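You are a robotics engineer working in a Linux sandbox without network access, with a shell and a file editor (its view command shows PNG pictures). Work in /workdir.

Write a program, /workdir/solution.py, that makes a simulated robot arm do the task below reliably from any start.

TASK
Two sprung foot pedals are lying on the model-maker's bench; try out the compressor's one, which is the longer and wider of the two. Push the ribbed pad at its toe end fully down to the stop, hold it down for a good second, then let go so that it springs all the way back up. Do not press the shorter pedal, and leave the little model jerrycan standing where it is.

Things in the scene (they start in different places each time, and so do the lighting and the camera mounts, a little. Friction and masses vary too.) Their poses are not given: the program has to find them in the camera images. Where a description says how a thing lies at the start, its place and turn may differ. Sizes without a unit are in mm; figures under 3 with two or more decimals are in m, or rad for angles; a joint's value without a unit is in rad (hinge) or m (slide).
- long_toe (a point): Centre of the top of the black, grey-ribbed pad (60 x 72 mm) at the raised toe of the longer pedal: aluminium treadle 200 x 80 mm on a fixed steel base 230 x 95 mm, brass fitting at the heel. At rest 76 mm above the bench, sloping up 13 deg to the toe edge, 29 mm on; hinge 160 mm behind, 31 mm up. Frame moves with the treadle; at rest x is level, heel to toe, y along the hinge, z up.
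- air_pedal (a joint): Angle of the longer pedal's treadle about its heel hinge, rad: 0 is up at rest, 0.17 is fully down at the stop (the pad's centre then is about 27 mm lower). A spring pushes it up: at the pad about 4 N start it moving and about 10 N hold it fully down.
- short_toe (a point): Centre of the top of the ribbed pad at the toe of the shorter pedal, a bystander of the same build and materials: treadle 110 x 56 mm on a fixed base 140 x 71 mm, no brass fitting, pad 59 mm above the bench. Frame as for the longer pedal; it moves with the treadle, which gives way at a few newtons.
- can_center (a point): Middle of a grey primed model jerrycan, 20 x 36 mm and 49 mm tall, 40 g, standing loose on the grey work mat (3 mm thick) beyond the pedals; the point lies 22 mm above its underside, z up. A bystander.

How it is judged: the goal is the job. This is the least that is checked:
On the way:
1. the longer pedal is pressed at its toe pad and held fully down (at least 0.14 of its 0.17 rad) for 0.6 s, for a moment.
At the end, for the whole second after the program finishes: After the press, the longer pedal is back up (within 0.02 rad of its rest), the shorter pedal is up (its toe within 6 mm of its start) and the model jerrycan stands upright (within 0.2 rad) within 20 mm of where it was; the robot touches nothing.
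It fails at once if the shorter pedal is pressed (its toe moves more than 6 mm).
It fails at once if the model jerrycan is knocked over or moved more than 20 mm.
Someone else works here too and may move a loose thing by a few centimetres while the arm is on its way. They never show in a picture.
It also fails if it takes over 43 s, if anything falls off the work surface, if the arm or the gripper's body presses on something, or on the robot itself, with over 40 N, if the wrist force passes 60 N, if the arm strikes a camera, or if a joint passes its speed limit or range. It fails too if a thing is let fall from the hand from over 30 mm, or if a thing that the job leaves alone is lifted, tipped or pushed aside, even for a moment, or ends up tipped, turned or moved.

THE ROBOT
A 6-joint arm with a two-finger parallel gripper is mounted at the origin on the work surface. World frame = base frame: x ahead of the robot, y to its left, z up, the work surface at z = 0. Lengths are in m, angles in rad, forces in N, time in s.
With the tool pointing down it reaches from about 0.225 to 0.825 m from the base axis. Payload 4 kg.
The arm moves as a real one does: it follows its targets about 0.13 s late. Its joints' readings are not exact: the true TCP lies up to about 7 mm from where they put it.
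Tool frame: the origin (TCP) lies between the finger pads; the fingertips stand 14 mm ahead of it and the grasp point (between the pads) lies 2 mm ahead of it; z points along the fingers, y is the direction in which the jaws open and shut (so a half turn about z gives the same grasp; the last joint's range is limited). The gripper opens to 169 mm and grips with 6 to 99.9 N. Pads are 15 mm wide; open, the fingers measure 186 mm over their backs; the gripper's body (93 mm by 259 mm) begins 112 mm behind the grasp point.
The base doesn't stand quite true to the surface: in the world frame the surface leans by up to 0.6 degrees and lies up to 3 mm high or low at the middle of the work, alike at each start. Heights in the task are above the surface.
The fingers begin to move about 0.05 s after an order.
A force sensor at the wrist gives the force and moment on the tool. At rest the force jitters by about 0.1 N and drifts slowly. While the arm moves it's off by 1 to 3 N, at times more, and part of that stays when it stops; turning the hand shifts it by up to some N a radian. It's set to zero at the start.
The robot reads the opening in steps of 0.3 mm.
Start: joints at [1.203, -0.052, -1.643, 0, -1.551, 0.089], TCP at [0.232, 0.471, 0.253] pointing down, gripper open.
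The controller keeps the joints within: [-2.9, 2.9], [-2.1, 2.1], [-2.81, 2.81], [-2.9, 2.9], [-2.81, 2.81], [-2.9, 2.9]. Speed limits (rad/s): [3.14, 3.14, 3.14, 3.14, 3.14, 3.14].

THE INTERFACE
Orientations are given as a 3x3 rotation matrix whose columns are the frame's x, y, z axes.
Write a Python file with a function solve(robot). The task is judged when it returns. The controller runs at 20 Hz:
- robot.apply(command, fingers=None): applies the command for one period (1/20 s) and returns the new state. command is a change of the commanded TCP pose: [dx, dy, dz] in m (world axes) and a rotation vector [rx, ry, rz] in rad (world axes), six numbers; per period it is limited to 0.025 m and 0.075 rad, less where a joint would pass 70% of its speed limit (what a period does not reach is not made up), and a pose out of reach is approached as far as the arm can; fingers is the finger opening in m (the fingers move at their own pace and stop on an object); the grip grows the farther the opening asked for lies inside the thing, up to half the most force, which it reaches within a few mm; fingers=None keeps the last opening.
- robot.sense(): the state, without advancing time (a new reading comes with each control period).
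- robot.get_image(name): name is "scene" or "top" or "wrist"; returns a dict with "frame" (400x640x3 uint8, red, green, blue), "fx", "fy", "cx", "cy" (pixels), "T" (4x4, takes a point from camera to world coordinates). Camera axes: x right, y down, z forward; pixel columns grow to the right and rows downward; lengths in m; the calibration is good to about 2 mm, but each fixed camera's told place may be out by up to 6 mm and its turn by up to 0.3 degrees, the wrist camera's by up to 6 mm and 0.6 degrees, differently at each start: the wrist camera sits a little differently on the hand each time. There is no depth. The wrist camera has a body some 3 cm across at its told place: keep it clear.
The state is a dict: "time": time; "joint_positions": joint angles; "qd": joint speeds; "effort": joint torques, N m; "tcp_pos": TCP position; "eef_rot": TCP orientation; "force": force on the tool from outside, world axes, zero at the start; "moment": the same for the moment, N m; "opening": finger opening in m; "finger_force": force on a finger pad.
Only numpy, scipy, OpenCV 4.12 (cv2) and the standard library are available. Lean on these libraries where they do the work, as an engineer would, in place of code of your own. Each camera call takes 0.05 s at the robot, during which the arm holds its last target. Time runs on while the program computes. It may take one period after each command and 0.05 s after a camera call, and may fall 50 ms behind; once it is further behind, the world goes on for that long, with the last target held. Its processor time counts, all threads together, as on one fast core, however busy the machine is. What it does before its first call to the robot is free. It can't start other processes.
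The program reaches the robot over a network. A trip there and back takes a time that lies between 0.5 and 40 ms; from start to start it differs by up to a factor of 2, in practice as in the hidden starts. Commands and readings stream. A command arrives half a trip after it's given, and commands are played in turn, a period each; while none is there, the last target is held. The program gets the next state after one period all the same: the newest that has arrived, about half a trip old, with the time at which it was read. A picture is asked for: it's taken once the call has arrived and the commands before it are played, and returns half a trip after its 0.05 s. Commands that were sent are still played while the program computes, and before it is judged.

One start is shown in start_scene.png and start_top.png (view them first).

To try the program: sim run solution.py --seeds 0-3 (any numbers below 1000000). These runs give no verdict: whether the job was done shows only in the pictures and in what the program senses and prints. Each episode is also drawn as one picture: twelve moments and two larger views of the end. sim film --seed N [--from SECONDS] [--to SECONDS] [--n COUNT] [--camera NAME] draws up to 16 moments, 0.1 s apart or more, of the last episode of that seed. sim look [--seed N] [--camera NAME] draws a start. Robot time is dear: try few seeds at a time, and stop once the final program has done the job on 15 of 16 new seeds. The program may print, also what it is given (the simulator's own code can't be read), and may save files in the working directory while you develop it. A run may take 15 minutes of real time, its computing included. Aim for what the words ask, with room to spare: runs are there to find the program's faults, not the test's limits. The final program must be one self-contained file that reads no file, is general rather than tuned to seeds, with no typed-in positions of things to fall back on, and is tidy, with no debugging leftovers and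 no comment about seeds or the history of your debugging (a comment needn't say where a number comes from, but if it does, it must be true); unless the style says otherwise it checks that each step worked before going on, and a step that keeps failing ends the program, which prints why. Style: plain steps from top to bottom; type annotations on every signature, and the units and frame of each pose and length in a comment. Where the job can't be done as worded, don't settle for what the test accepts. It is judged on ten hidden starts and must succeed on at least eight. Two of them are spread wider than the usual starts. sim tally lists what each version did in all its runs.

View /workdir/start_scene.png

View /workdir/start_top.png

```bash
cd /workdir; ls -la; sim --help; sim run --help; sim look --help; nproc; python3 -V
```

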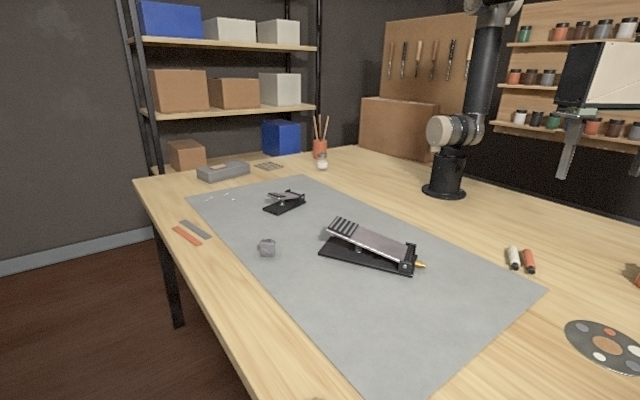

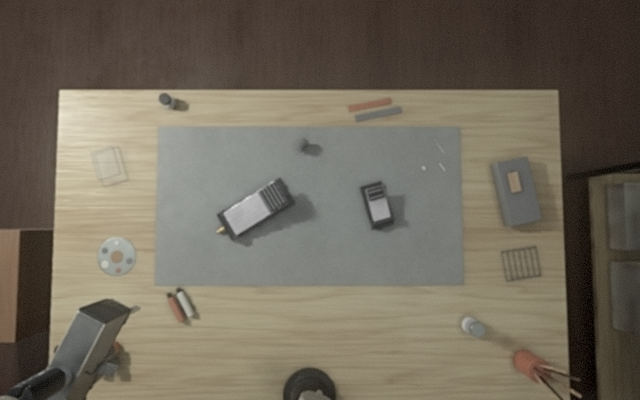

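```text
total 692
drwxr-xr-x  3 agent agent   4096 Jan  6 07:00 .
drwxr-xr-x 23 root  root    4096 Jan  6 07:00 ..
drwxr-xr-x  2 agent agent   4096 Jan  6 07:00 pics
-rw-r--r--  1 agent agent 365772 Jan  1  1970 start_scene.png
-rw-r--r--  1 agent agent 324552 Jan  1  1970 start_top.png
usage: sim [-h] {run,look,film,tally} ...

positional arguments:
  {run,look,film,tally}

options:
  -h, --help            show this help message and exit
usage: sim run [-h] [--seeds SEEDS] [--film] program

positional arguments:
  program

options:
  -h, --help     show this help message and exit
  --seeds SEEDS
  --film
usage: sim look [-h] [--seed SEED] [--camera CAMERA]

options:
  -h, --help       show this help message and exit
  --seed SEED
  --camera CAMERA
4
Python 3.13.15
```

```bash
cd /workdir; for s in 1 2 3 4 5 6 7 8; do sim look --seed $s --camera top; done; sim look --seed 1 --camera wrist; ls pics
```

```text
picture: /workdir/pics/look_1.png
picture: /workdir/pics/look_2.png
picture: /workdir/pics/look_3.png
picture: /workdir/pics/look_4.png
picture: /workdir/pics/look_5.png
picture: /workdir/pics/look_6.png
picture: /workdir/pics/look_7.png
picture: /workdir/pics/look_8.png
picture: /workdir/pics/look_9.png
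look_1.png
look_2.png
look_3.png
look_4.png
look_5.png
look_6.png
look_7.png
look_8.png
look_9.png
```

```bash
cd /workdir; python3 -c "
import cv2,numpy as np
ims=[cv2.imread(f'pics/look_{i}.png') for i in range(1,10)]
print([i.shape for i in ims])
cv2.imwrite('m.png',np.vstack([np.hstack(ims[i*3:i*3+3]) for i in range(3)]))"
```

View /workdir/m.png

```text
[(400, 640, 3), (400, 640, 3), (400, 640, 3), (400, 640, 3), (400, 640, 3), (400, 640, 3), (400, 640, 3), (400, 640, 3), (400, 640, 3)]
```

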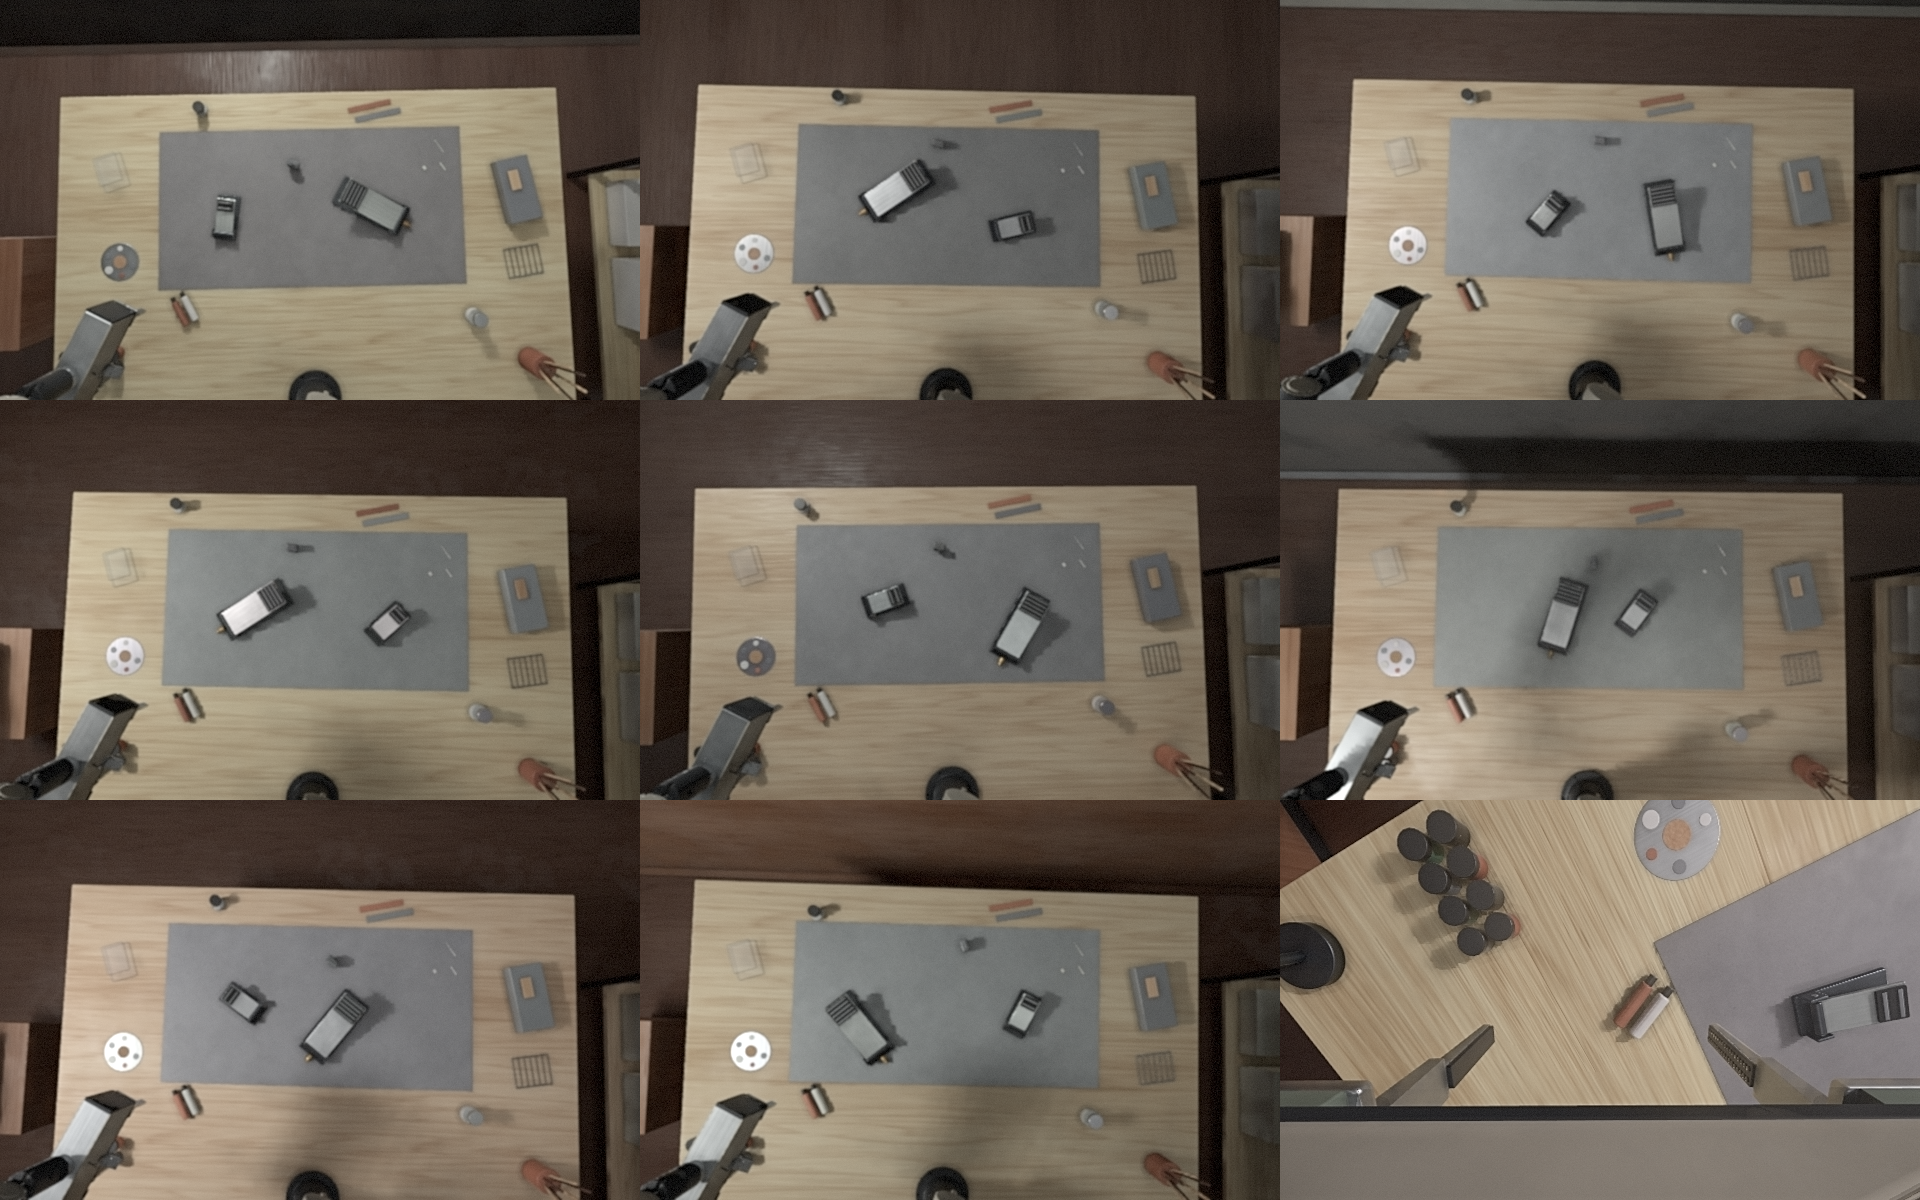

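```bash
cd /workdir; mkdir -p data; cat > probe.py <<'E'
import numpy as np, pickle, time
def solve(robot):
    np.set_printoptions(precision=4,suppress=True)
    s=robot.sense(); print(s)
    d={n:robot.get_image(n) for n in ("top","scene","wrist")}
    for n,v in d.items(): print(n,{k:x for k,x in v.items() if k!='frame'})
    H=np.eye(4);H[:3,:3]=s['eef_rot'];H[:3,3]=s['tcp_pos']
    print(np.linalg.inv(H)@d['wrist']['T'])
    pickle.dump(d,open(f'data/p_{time.time_ns()}.pkl','wb'))
E
sim run probe.py --seeds 0-3; ls data
```

```text
seed 0: ran (1.57 s)
  peaks (forces smoothed over 0.04 s; joint_speed as a share of its limit): {'wrist_N': 0.02, 'joint_speed': 0.0}
  printed:
    {'time': 0.0, 'joint_positions': array([ 1.2013, -0.0525, -1.6453,  0.0036, -1.5492,  0.0889]), 'qd': array([ 0.0006, -0.0002, -0.0011, -0.0008, -0.0003, -0.0001]), 'effort': array([  0.206 , -24.6808,  22.1602,  -1.332 ,  -0.0273,   0.033 ]), 'tcp_pos': array([0.2309, 0.4711, 0.2512]), 'eef_rot': array([[ 0.4425,  0.8967, -0.0035],
           [ 0.8967, -0.4425,  0.0009],
           [-0.0007, -0.0035, -1.    ]]), 'force': array([0., 0., 0.]), 'moment': array([-0.    , -0.0005,  0.0003]), 'finger_force': 0.0, 'opening': 0.16899999999999998}
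    top {'fx': 406.4791336875801, 'fy': 406.4791336875801, 'cx': 315.3203135445069, 'cy': 198.41794656763514, 'T': array([[-0.0074, -0.9975,  0.0699,  0.5167],
           [-1.    ,  0.0069, -0.0067, -0.0118],
           [ 0.0062, -0.0699, -0.9975,  1.259 ],
           [ 0.    ,  0.    ,  0.    ,  1.    ]])}
    scene {'fx': 318.40348645833774, 'fy': 318.40348645833774, 'cx': 316.10463232866346, 'cy': 202.25022547937178, 'T': array([[-0.7942,  0.2565, -0.551 ,  1.0661],
           [ 0.6077,  0.3338, -0.7206,  0.6238],
           [-0.0009, -0.9071, -0.4209,  0.4448],
           [ 0.    ,  0.    ,  0.    ,  1.    ]])}
    wrist {'fx': 298.0728530409105, 'fy': 298.0728530409105, 'cx': 319.76355930166227, 'cy': 195.71655446985847, 'T': array([[ 0.8963, -0.4291, -0.1116,  0.2641],
           [-0.4434, -0.8698, -0.2165,  0.5478],
           [-0.0042,  0.2436, -0.9699,  0.4614],
           [ 0.    ,  0.    ,  0.    ,  1.    ]])}
    [[-0.0009 -0.9701 -0.2429  0.0833]
     [ 1.     -0.0008 -0.0008 -0.0049]
     [ 0.0006 -0.2429  0.9701 -0.2103]
     [ 0.      0.      0.      1.    ]]
seed 1: ran (1.57 s)
  peaks (forces smoothed over 0.04 s; joint_speed as a share of its limit): {'wrist_N': 0.02, 'joint_speed': 0.0}
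  printed:
    {'time': 0.0, 'joint_positions': array([ 1.2013, -0.0525, -1.6453,  0.0036, -1.5492,  0.0889]), 'qd': array([-0.    ,  0.0002, -0.001 , -0.0005,  0.0013,  0.0006]), 'effort': array([  0.2069, -24.6861,  22.1622,  -1.3314,  -0.0228,   0.0352]), 'tcp_pos': array([0.2309, 0.4711, 0.2512]), 'eef_rot': array([[ 0.4425,  0.8967, -0.0035],
           [ 0.8967, -0.4425,  0.0009],
           [-0.0007, -0.0035, -1.    ]]), 'force': array([0., 0., 0.]), 'moment': array([0.0055, 0.0037, 0.0021]), 'finger_force': 0.0, 'opening': 0.16899999999999998}
    top {'fx': 406.4791336875801, 'fy': 406.4791336875801, 'cx': 315.3203135445069, 'cy': 198.41794656763514, 'T': array([[-0.0202, -0.9966,  0.0796,  0.499 ],
           [-0.9998,  0.0199, -0.0034, -0.0011],
           [ 0.0018, -0.0796, -0.9968,  1.2798],
           [ 0.    ,  0.    ,  0.    ,  1.    ]])}
    scene {'fx': 318.40348645833774, 'fy': 318.40348645833774, 'cx': 316.10463232866346, 'cy': 202.25022547937178, 'T': array([[-0.7773,  0.2531, -0.5759,  1.0692],
           [ 0.6291,  0.3089, -0.7134,  0.6023],
           [-0.0027, -0.9168, -0.3993,  0.4065],
           [ 0.    ,  0.    ,  0.    ,  1.    ]])}
    wrist {'fx': 298.0728530409105, 'fy': 298.0728530409105, 'cx': 319.76355930166227, 'cy': 195.71655446985847, 'T': array([[ 0.8963, -0.4291, -0.1116,  0.2641],
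           [-0.4434, -0.8698, -0.2165,  0.5478],
           [-0.0042,  0.2436, -0.9699,  0.4614],
           [ 0.    ,  0.    ,  0.    ,  1.    ]])}
    [[-0.0009 -0.9701 -0.2429  0.0833]
     [ 1.     -0.0008 -0.0008 -0.0049]
     [ 0.0006 -0.2429  0.9701 -0.2103]
     [ 0.      0.      0.      1.    ]]
seed 2: ran (1.53 s)
  peaks (forces smoothed over 0.04 s; joint_speed as a share of its limit): {'wrist_N': 0.02, 'joint_speed': 0.0}
  printed:
    {'time': 0.0, 'joint_positions': array([ 1.2013, -0.0525, -1.6453,  0.0036, -1.5492,  0.0889]), 'qd': array([-0.0001, -0.0003,  0.0002, -0.0002,  0.0009, -0.0007]), 'effort': array([  0.206 , -24.6896,  22.1601,  -1.3321,  -0.0269,   0.0285]), 'tcp_pos': array([0.2309, 0.4711, 0.2512]), 'eef_rot': array([[ 0.4425,  0.8967, -0.0035],
           [ 0.8967, -0.4425,  0.0009],
           [-0.0008, -0.0035, -1.    ]]), 'force': array([0., 0., 0.]), 'moment': array([-0.0001,  0.0008,  0.0006]), 'finger_force': 0.0, 'opening': 0.16899999999999998}
    top {'fx': 406.4791336875801, 'fy': 406.4791336875801, 'cx': 315.3203135445069, 'cy': 198.41794656763514, 'T': array([[ 0.0144, -0.9971,  0.0753,  0.5104],
           [-0.9995, -0.0165, -0.0281,  0.0158],
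           [ 0.0293, -0.0749, -0.9968,  1.2851],
           [ 0.    ,  0.    ,  0.    ,  1.    ]])}
    scene {'fx': 318.40348645833774, 'fy': 318.40348645833774, 'cx': 316.10463232866346, 'cy': 202.25022547937178, 'T': array([[-0.7914,  0.2721, -0.5474,  1.0855],
           [ 0.6104,  0.3023, -0.7321,  0.6299],
           [-0.0338, -0.9135, -0.4054,  0.4307],
           [ 0.    ,  0.    ,  0.    ,  1.    ]])}
    wrist {'fx': 298.0728530409105, 'fy': 298.0728530409105, 'cx': 319.76355930166227, 'cy': 195.71655446985847, 'T': array([[ 0.8963, -0.4291, -0.1116,  0.2641],
           [-0.4434, -0.8698, -0.2165,  0.5478],
           [-0.0042,  0.2436, -0.9699,  0.4614],
           [ 0.    ,  0.    ,  0.    ,  1.    ]])}
    [[-0.0009 -0.9701 -0.2429  0.0833]
     [ 1.     -0.0008 -0.0008 -0.0048]
     [ 0.0006 -0.2429  0.9701 -0.2103]
     [ 0.      0.      0.      1.    ]]
seed 3: ran (1.55 s)
  peaks (forces smoothed over 0.04 s; joint_speed as a share of its limit): {'wrist_N': 0.02, 'joint_speed': 0.0}
  printed:
    {'time': 0.0, 'joint_positions': array([ 1.2013, -0.0525, -1.6453,  0.0036, -1.5492,  0.0889]), 'qd': array([-0.0002,  0.0005, -0.0002,  0.    ,  0.0002, -0.0005]), 'effort': array([  0.2027, -24.6956,  22.1592,  -1.3276,  -0.025 ,   0.0308]), 'tcp_pos': array([0.2309, 0.4711, 0.2512]), 'eef_rot': array([[ 0.4425,  0.8967, -0.0035],
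           [ 0.8967, -0.4425,  0.0009],
           [-0.0007, -0.0035, -1.    ]]), 'force': array([0., 0., 0.]), 'moment': array([-0.0043,  0.0007,  0.0033]), 'finger_force': 0.0, 'opening': 0.16899999999999998}
    top {'fx': 406.4791336875801, 'fy': 406.4791336875801, 'cx': 315.3203135445069, 'cy': 198.41794656763514, 'T': array([[ 0.0235, -0.9987,  0.0459,  0.5234],
           [-0.9997, -0.0233,  0.0055, -0.001 ],
           [-0.0044, -0.046 , -0.9989,  1.2862],
           [ 0.    ,  0.    ,  0.    ,  1.    ]])}
    scene {'fx': 318.40348645833774, 'fy': 318.40348645833774, 'cx': 316.10463232866346, 'cy': 202.25022547937178, 'T': array([[-0.7878,  0.2656, -0.5558,  1.0847],
           [ 0.6157,  0.3143, -0.7225,  0.6145],
           [-0.0172, -0.9114, -0.4112,  0.432 ],
           [ 0.    ,  0.    ,  0.    ,  1.    ]])}
    wrist {'fx': 298.0728530409105, 'fy': 298.0728530409105, 'cx': 319.76355930166227, 'cy': 195.71655446985847, 'T': array([[ 0.8963, -0.4291, -0.1116,  0.2641],
           [-0.4434, -0.8698, -0.2165,  0.5478],
           [-0.0042,  0.2436, -0.9699,  0.4614],
           [ 0.    ,  0.    ,  0.    ,  1.    ]])}
    [[-0.0009 -0.9701 -0.2429  0.0833]
     [ 1.     -0.0008 -0.0008 -0.0049]
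     [ 0.0006 -0.2429  0.9701 -0.2103]
     [ 0.      0.      0.      1.    ]]
4 run
p_1799218903492396498.pkl
p_1799218903494202209.pkl
p_1799218903502835405.pkl
p_1799218904097606141.pkl
```

```bash
cd /workdir; cat > v.py <<'E'
import cv2,numpy as np,pickle,glob
out=[]
for f in sorted(glob.glob('data/p_*.pkl')):
    d=pickle.load(open(f,'rb'))['top']
    K=np.array([[d['fx'],0,d['cx']],[0,d['fy'],d['cy']],[0,0,1]]);P=K@np.linalg.inv(d['T'])[:3]
    r=0.001
    A=np.array([[0,-r,0.9],[-r,0,0.48],[0,0,0.04],[0,0,1]])
    out.append(cv2.warpPerspective(d['frame'][...,::-1],P@A,(960,600),flags=cv2.INTER_CUBIC|cv2.WARP_INVERSE_MAP))
cv2.imwrite('m.png',np.vstack([np.hstack(out[:2]),np.hstack(out[2:4])]))
E
python3 v.py
```

View /workdir/m.png

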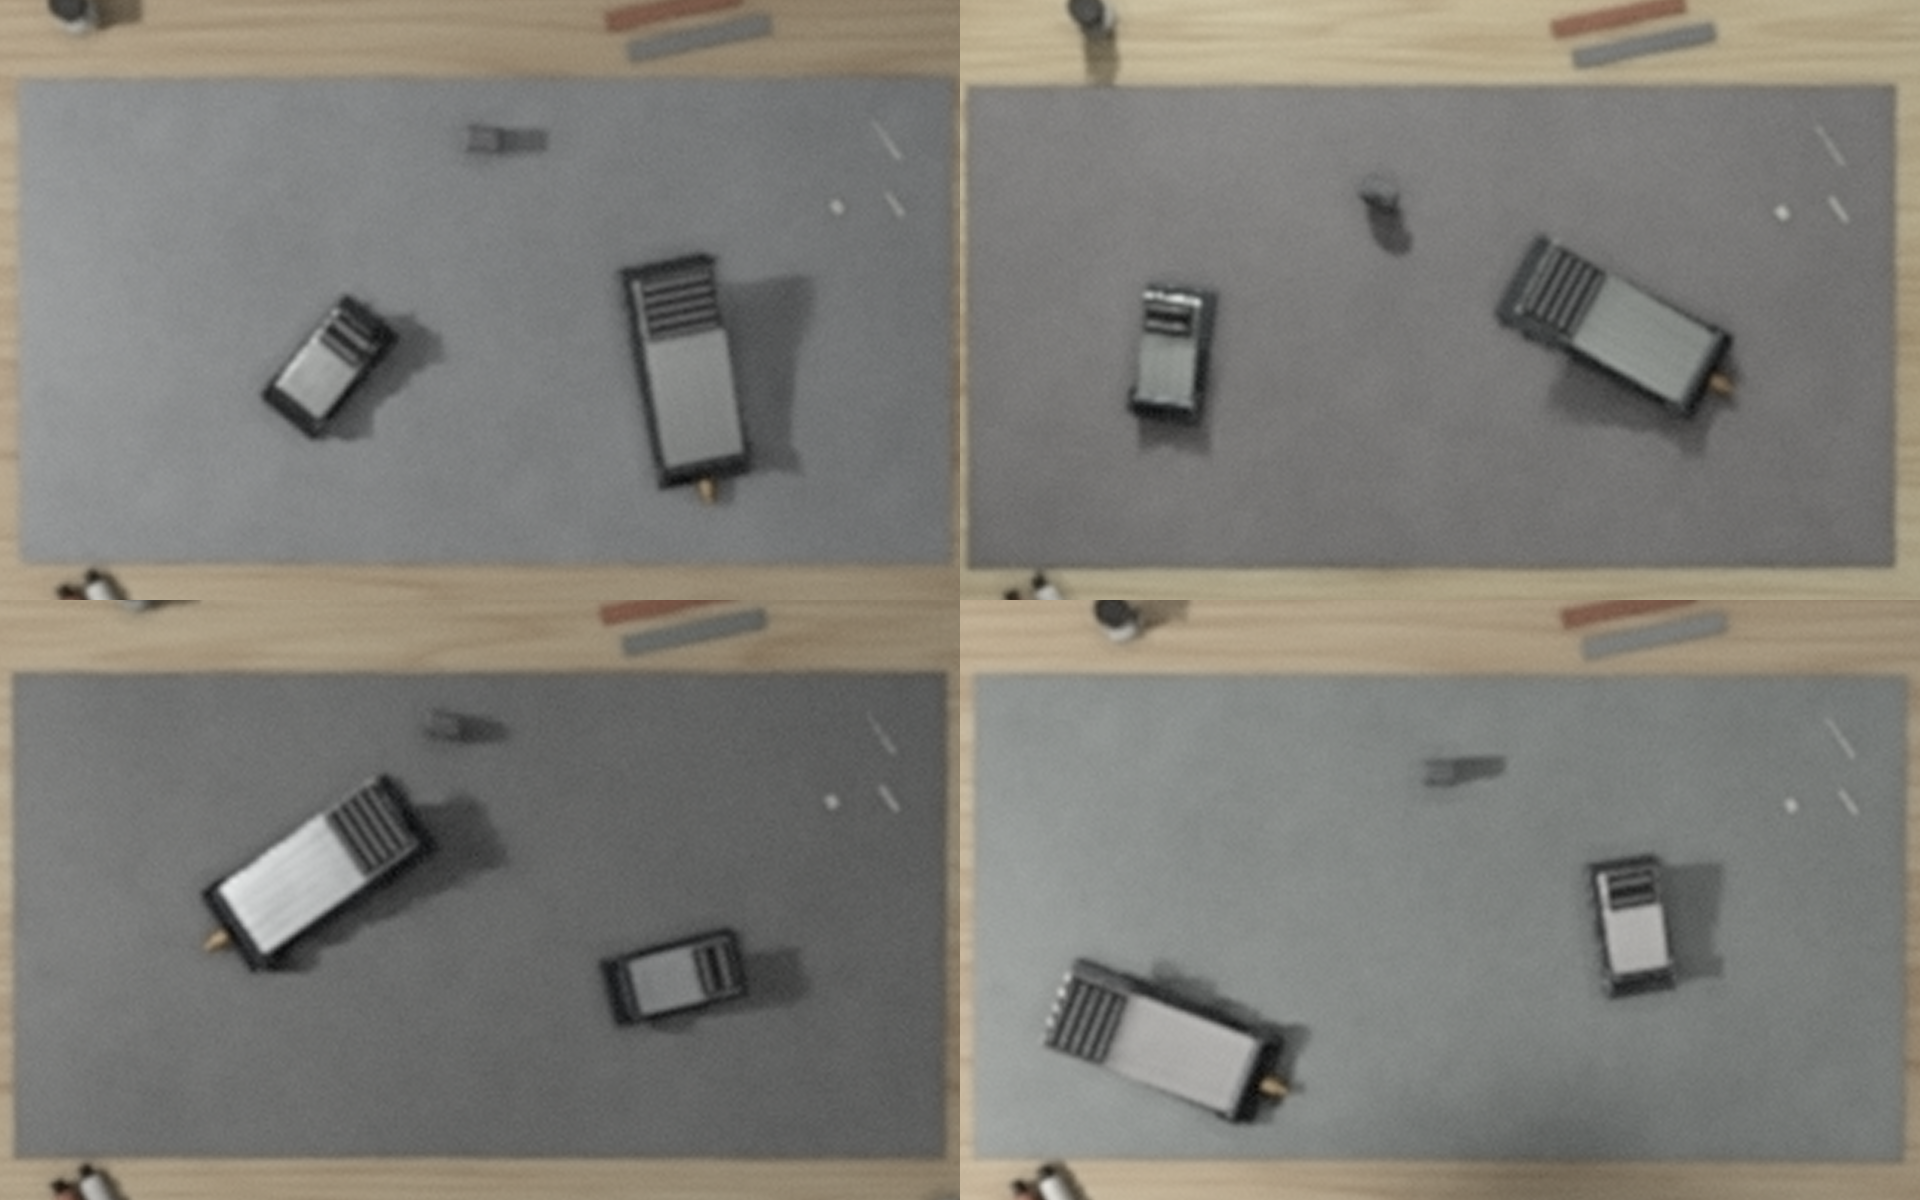

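```bash
cd /workdir; cat > probe2.py <<'E'
import numpy as np, pickle, time, cv2
from scipy.spatial.transform import Rotation as Ro
def proj(d):
    K=np.array([[d['fx'],0,d['cx']],[0,d['fy'],d['cy']],[0,0,1]]);return K@np.linalg.inv(d['T'])[:3]
def coarse(d):
    r=0.004
    A=np.array([[r,0,0.1],[0,r,-0.7],[0,0,0.055],[0,0,1]])
    g=cv2.cvtColor(d['frame'],cv2.COLOR_RGB2GRAY).astype(np.float32)
    m=np.log(10+cv2.warpPerspective(g,proj(d)@A,(220,350),flags=cv2.INTER_LINEAR|cv2.WARP_INVERSE_MAP))
    v,u=np.mgrid[-34:35,-34:35]*r
    best=[]
    for a in np.radians(np.arange(0,360,5)):
        x=u*np.cos(a)+v*np.sin(a)-0.075;y=-u*np.sin(a)+v*np.cos(a)
        t=np.zeros(u.shape,np.float32)
        t[(x>-.19)&(x<.038)&(abs(y)<.047)]=-1
        t[(x>-.165)&(x<-.03)&(abs(y)<.039)]=.4
        t[(x>-.03)&(x<.03)&(abs(y)<.036)]=-.6
        _,s,_,l=cv2.minMaxLoc(cv2.matchTemplate(m,cv2.GaussianBlur(t,(0,0),.8),cv2.TM_CCOEFF_NORMED))
        c=(A@[l[0]+34,l[1]+34,1])[:2]
        best.append((s,*(c+.075*np.array([np.cos(a),np.sin(a)])),a))
    return max(best)
def solve(robot):
    np.set_printoptions(precision=4,suppress=True)
    s=robot.sense(); cur=[s['tcp_pos'].copy(),Ro.from_matrix(s['eef_rot'])]
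    def move(p,R,f=None):
        dp=p-cur[0];dr=(R*cur[1].inv()).as_rotvec()
        n=int(max(np.linalg.norm(dp)/.01,np.linalg.norm(dr)/.035,10))
        w=np.diff(.5-.5*np.cos(np.linspace(0,np.pi,n+1)))
        for k in w: robot.apply(np.r_[dp,dr]*k,f)
        for k in range(10): s=robot.apply(np.zeros(6),f)
        cur[:]=p.copy(),R
        print('err',s['time'],s['tcp_pos']-p,s['force'],s['joint_positions'],s['opening'])
        return s
    D={'top':robot.get_image('top')}
    sc,x,y,a=coarse(D['top']);print(sc,x,y,a)
    h=np.array([np.cos(a),np.sin(a),0]);pad=np.array([x,y,.076])
    R=Ro.from_euler('xz',[np.pi,a])
    move(pad-.06*h+[0,0,.12],R)
    D['w1']=robot.get_image('wrist')
    s=move(pad+[0,0,.035],R,0.0)
    for k in range(10): s=robot.apply(np.zeros(6))
    D['w2']=robot.get_image('wrist')
    f0=s['force'];L=[];z=cur[0][2]
    for i in range(300):
        v=.0008 if z>.072 else .0002
        s=robot.apply([0,0,-v,0,0,0]);z-=v;L.append([s['time'],z,s['tcp_pos'][2],*(s['force']-f0)])
        if L[-1][-1]>18: break
    for i in range(20):
        s=robot.apply(np.zeros(6));L.append([s['time'],z,s['tcp_pos'][2],*(s['force']-f0)])
    D['w3']=robot.get_image('wrist');D['s3']=robot.get_image('scene')
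    for i in range(50):
        s=robot.apply([0,0,.001,0,0,0]);z+=.001;L.append([s['time'],z,s['tcp_pos'][2],*(s['force']-f0)])
    D['L']=np.array(L);D['c']=(x,y,a)
    pickle.dump(D,open(f'data/q_{time.time_ns()}.pkl','wb'))
E
python3 -c "
from probe2 import *
import glob
for f in sorted(glob.glob('data/p_*')):
    d=pickle.load(open(f,'rb'))['top'];t=time.process_time();print(coarse(d),time.process_time()-t)
" && sim run probe2.py --seeds 0-1
```

```text
(0.7696734070777893, np.float64(0.6018605814759156), np.float64(-0.19097638667498018), np.float64(0.17453292519943295)) 0.16127541
(0.7368341684341431, np.float64(0.5996963696305525), np.float64(-0.1080269159722512), np.float64(1.1344640137963142)) 0.08191565099999987
(0.7048632502555847, np.float64(0.6615), np.float64(0.09504809471616714), np.float64(5.235987755982989)) 0.07985788100000013
(0.724551796913147, np.float64(0.4916963696305524), np.float64(0.33997308402774873), np.float64(1.1344640137963142)) 0.0802909810000001
seed 0: ran (15.29 s)
  peaks (forces smoothed over 0.04 s; joint_speed as a share of its limit): {'wrist_N': 19.99, 'joint_speed': 0.2}
  printed:
    0.724551796913147 0.4916963696305524 0.33997308402774873 1.1344640137963142
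    err 2.075 [ 0.0005 -0.      0.0014] [-0.0308  0.1339 -0.2411] [ 0.6359  0.01   -1.6836 -0.0027 -1.4457 -0.5   ] 0.16899999999999998
    err 3.175 [ 0.0011 -0.0001  0.0019] [-0.1951  0.1594 -0.2562] [ 0.6836  0.1747 -1.6657 -0.0033 -1.298  -0.4511] 0.000325
seed 1: ran (16.34 s)
  peaks (forces smoothed over 0.04 s; joint_speed as a share of its limit): {'wrist_N': 21.74, 'joint_speed': 0.24}
  printed:
    0.7368341684341431 0.5996963696305525 -0.1080269159722512 1.1344640137963142
    err 4.175 [0.0007 0.0002 0.0014] [ 0.0081  0.2646 -0.082 ] [-0.1969  0.1319 -1.5549 -0.0001 -1.4511 -1.3333] 0.16899999999999998
    err 5.275 [ 0.001  -0.0001  0.0018] [0.2549 0.0325 0.0899] [-0.1018  0.2017 -1.6345  0.0001 -1.3007 -1.2372] 0.000325
seed 0 drawn, picture: /workdir/pics/film_6_0.png
seed 1 drawn, picture: /workdir/pics/film_6_1.png
2 run
```

```bash
cd /workdir; cat > v.py <<'E'
import cv2,numpy as np,pickle,glob
np.set_printoptions(precision=4,suppress=True,linewidth=150,threshold=100000)
out=[]
for f in sorted(glob.glob('data/q_*.pkl')):
    d=pickle.load(open(f,'rb'))
    out.append(np.hstack([d[k]['frame'][...,::-1] for k in ('w1','w2','w3')]))
    L=d['L'];i=np.argmin(L[:,1])
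    print(L[np.r_[0:i-15:5,i-15:i+6,i+6:len(L):3]])
cv2.imwrite('m.png',np.vstack(out))
E
python3 v.py
```

View /workdir/m.png

View /workdir/pics/film_6_0.png

```text
[[ 3.8167  0.1102  0.1125  0.2406  0.0527  0.072 ]
 [ 4.0667  0.1062  0.1115  0.26    0.0024  1.0099]
 [ 4.3167  0.1022  0.1066  0.2807  0.006   0.119 ]
 [ 4.5667  0.0982  0.1022  0.418   0.0715 -0.0347]
 [ 4.8167  0.0942  0.0981  0.1357 -0.1025 -0.0138]
 [ 5.0667  0.0902  0.094   0.24   -0.3729 -0.3495]
 [ 5.3167  0.0862  0.091  -0.2699  0.1776  4.1039]
 [ 5.5667  0.0822  0.0868  0.5485  0.7211  5.7763]
 [ 5.8167  0.0782  0.0832  1.6866  1.362   6.4885]
 [ 6.0667  0.0742  0.0796  2.1121  2.31    7.4212]
 [ 6.3167  0.0714  0.076   2.4028  2.0885  7.9835]
 [ 6.5667  0.0704  0.0745  2.6085  2.187   8.0447]
 [ 6.8167  0.0694  0.0736  2.7822  2.8251  8.2623]
 [ 7.0667  0.0684  0.0727  2.2878  3.3792  8.7471]
 [ 7.3167  0.0674  0.0718  2.4253  3.7882  8.8003]
 [ 7.5667  0.0664  0.0709  2.4662  3.9856  8.8773]
 [ 7.8167  0.0654  0.0699  2.4975  4.4547  9.0905]
 [ 8.0667  0.0644  0.069   2.306   4.5636  9.3778]
 [ 8.3167  0.0634  0.0681  2.3289  4.5126  9.6547]
 [ 8.5667  0.0624  0.0672  2.5716  4.5744  9.6214]
 [ 8.8167  0.0614  0.0663  2.4222  4.7313  9.607 ]
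 [ 9.0667  0.0604  0.0653  2.2753  4.6295 10.0649]
 [ 9.3167  0.0594  0.0644  2.4316  4.874  10.1591]
 [ 9.5167  0.0586  0.0637  2.2997  5.0548 10.2934]
 [ 9.5667  0.0584  0.0635  2.5514  4.9855 10.5407]
 [ 9.6167  0.0582  0.0633  2.6727  5.0718 10.6262]
 [ 9.6667  0.058   0.0631  2.3489  4.9272 10.6701]
 [ 9.7167  0.0578  0.0629  2.1874  5.0413 10.4414]
 [ 9.7667  0.0576  0.0627  2.2737  5.2498 10.6681]
 [ 9.8167  0.0574  0.0626  2.2111  5.0401 11.6025]
 [ 9.8667  0.0572  0.0626  1.8625  4.7913 12.3444]
 [ 9.9167  0.057   0.0625  1.6563  4.7561 13.1161]
 [ 9.9667  0.0568  0.0625  1.2385  4.5355 13.7261]
 [10.0167  0.0566  0.0625  1.079   4.4275 14.6215]
 [10.0667  0.0564  0.0624  1.0013  4.22   15.389 ]
 [10.1167  0.0562  0.0624  0.9702  4.0331 16.0813]
 [10.1667  0.056   0.0623  0.3832  4.086  16.8755]
 [10.2167  0.0558  0.0623  0.2059  3.8281 17.5777]
 [10.2667  0.0556  0.0623  0.0147  3.7539 18.1815]
 [10.3167  0.0556  0.0622 -0.1709  3.3753 18.995 ]
 [10.3667  0.0556  0.0622 -0.4032  3.3449 19.6148]
 [10.4167  0.0556  0.0622 -0.4775  3.3102 19.9597]
 [10.4667  0.0556  0.0622 -0.3476  3.3792 20.0474]
 [10.5167  0.0556  0.0622 -0.4873  3.3111 19.9689]
 [10.5667  0.0556  0.0622 -0.5701  3.1566 19.9914]
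 [10.7167  0.0556  0.0622 -0.4915  3.2569 20.0811]
 [10.8667  0.0556  0.0622 -0.4581  3.259  20.0194]
 [11.0167  0.0556  0.0622 -0.4808  3.2327 19.9873]
 [11.1667  0.0556  0.0622 -0.6274  3.2564 20.0666]
 [11.5     0.0566  0.0622 -0.5544  3.3314 19.9667]
 [11.65    0.0596  0.0622 -0.5235  3.3636 20.1034]
 [11.8     0.0626  0.0625  2.6843  5.2375 14.1066]
 [11.95    0.0656  0.0637  5.1578  5.4047  9.9061]
 [12.1     0.0686  0.0663  5.1481  4.5176  9.2966]
 [12.25    0.0716  0.069   5.3628  4.4218  9.0499]
 [12.4     0.0746  0.0717  4.4341  4.0298  8.2679]
 [12.55    0.0776  0.0744  4.6048  3.97    8.3765]
 [12.7     0.0806  0.0771  4.2162  2.7993  7.4827]
 [12.85    0.0836  0.0798  3.6645  3.0456  7.0256]
 [13.      0.0866  0.0824  3.6514  2.1947  6.418 ]
 [13.15    0.0896  0.0851  3.4521  2.1195  5.7823]
 [13.3     0.0926  0.0877  2.9976  1.8985  4.7866]
 [13.45    0.0956  0.0906  3.3503  1.0296  4.8528]
 [13.6     0.0986  0.0931 -0.3006  0.0273 -0.9585]
 [13.75    0.1016  0.0977  0.1783 -0.3235  0.3819]
 [13.9     0.1046  0.102  -0.4158 -0.2142  0.2786]]
[[ 5.9167  0.1102  0.1124  0.0432 -0.4317 -0.0877]
 [ 6.1667  0.1062  0.11    0.2587 -0.3514 -0.0757]
 [ 6.4167  0.1022  0.106   0.135   0.0013  0.2747]
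 [ 6.6667  0.0982  0.102  -0.0075 -0.4894  0.3279]
 [ 6.9167  0.0942  0.098  -0.3794  0.0986 -0.2249]
 [ 7.1667  0.0902  0.0949 -0.1995  0.5022  4.0794]
 [ 7.4167  0.0862  0.0905  0.3469 -0.1929  4.8675]
 [ 7.6667  0.0822  0.0867  1.0597  2.7657  6.2936]
 [ 7.9167  0.0782  0.083   1.1911  4.9178  7.5154]
 [ 8.1667  0.0742  0.0793  2.0619  6.1847  7.9568]
 [ 8.4167  0.0714  0.0755  2.1634  6.527   8.9848]
 [ 8.6667  0.0704  0.0739  1.9228  7.6791  8.7892]
 [ 8.9167  0.0694  0.0729  1.8292  7.7898  8.9209]
 [ 9.1667  0.0684  0.072   2.1305  7.6513  9.1426]
 [ 9.4167  0.0674  0.071   2.206   8.1313  9.2297]
 [ 9.6667  0.0664  0.0701  2.4929  8.1345  9.4629]
 [ 9.9167  0.0654  0.0691  2.2537  8.3328  9.5614]
 [10.1667  0.0644  0.0682  2.3731  8.6049 10.1128]
 [10.4167  0.0634  0.0672  2.5124  8.7206  9.8082]
 [10.5667  0.0628  0.0666  2.5832  8.8422  9.7761]
 [10.6167  0.0626  0.0665  2.8783  8.8971  9.8955]
 [10.6667  0.0624  0.0663  2.491   8.893  10.1265]
 [10.7167  0.0622  0.0661  2.3984  8.8243 10.5129]
 [10.7667  0.062   0.066   2.239   8.9705 11.4336]
 [10.8167  0.0618  0.066   1.8997  9.1958 12.2041]
 [10.8667  0.0616  0.0659  1.545   9.1776 12.8667]
 [10.9167  0.0614  0.0659  1.5606  9.2617 13.6491]
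 [10.9667  0.0612  0.0659  1.2544  9.3109 14.4462]
 [11.0167  0.061   0.0658  0.9562  9.3407 15.0916]
 [11.0667  0.0608  0.0658  0.898   9.4038 15.7071]
 [11.1167  0.0606  0.0658  0.9999  9.3601 16.226 ]
 [11.1667  0.0604  0.0657  1.0983  9.3036 16.6895]
 [11.2167  0.0602  0.0657  1.0356  9.5543 17.4341]
 [11.2667  0.06    0.0657  0.9994  9.4686 17.7173]
 [11.3167  0.0598  0.0656  0.9862  9.6196 18.4454]
 [11.3667  0.0598  0.0656  1.0338  9.5303 18.9352]
 [11.4167  0.0598  0.0656  0.9541  9.5108 19.2356]
 [11.4667  0.0598  0.0656  1.0993  9.4827 19.3425]
 [11.5167  0.0598  0.0656  1.0036  9.4273 19.5283]
 [11.5667  0.0598  0.0656  0.9333  9.4368 19.275 ]
 [11.6167  0.0598  0.0656  0.8836  9.5139 19.3919]
 [11.7667  0.0598  0.0656  1.0105  9.4485 19.5163]
 [11.9167  0.0598  0.0656  0.8198  9.5239 19.4425]
 [12.0667  0.0598  0.0656  1.0105  9.2915 19.449 ]
 [12.2167  0.0598  0.0656  1.0712  9.4901 19.4557]
 [12.55    0.0608  0.0656  0.9865  9.4711 19.4663]
 [12.7     0.0638  0.0656  0.9756  9.4664 19.5591]
 [12.85    0.0668  0.0658  2.79    8.8886 15.4228]
 [13.      0.0698  0.0666  4.9796  6.5588  9.8194]
 [13.15    0.0728  0.0691  4.5231  4.7029  9.2964]
 [13.3     0.0758  0.0719  4.8168  4.0194  8.6277]
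 [13.45    0.0788  0.0747  4.0603  2.0722  7.9874]
 [13.6     0.0818  0.0775  3.9466  1.476   7.1652]
 [13.75    0.0848  0.0803  4.281   1.0902  6.9628]
 [13.9     0.0878  0.083   3.8638  0.5642  6.1558]
 [14.05    0.0908  0.0858  3.4495 -0.4502  5.8801]
 [14.2     0.0938  0.0886  3.3924 -0.7882  5.5632]
 [14.35    0.0968  0.0916  3.211  -0.8625  4.4371]
 [14.5     0.0998  0.0959  2.5069  0.1393  2.8613]
 [14.65    0.1028  0.0983 -0.0517 -0.1422 -0.5042]
 [14.8     0.1058  0.1024  0.9052 -0.3718 -0.2417]
 [14.95    0.1088  0.1064 -0.2801 -0.6842 -0.4847]]
```

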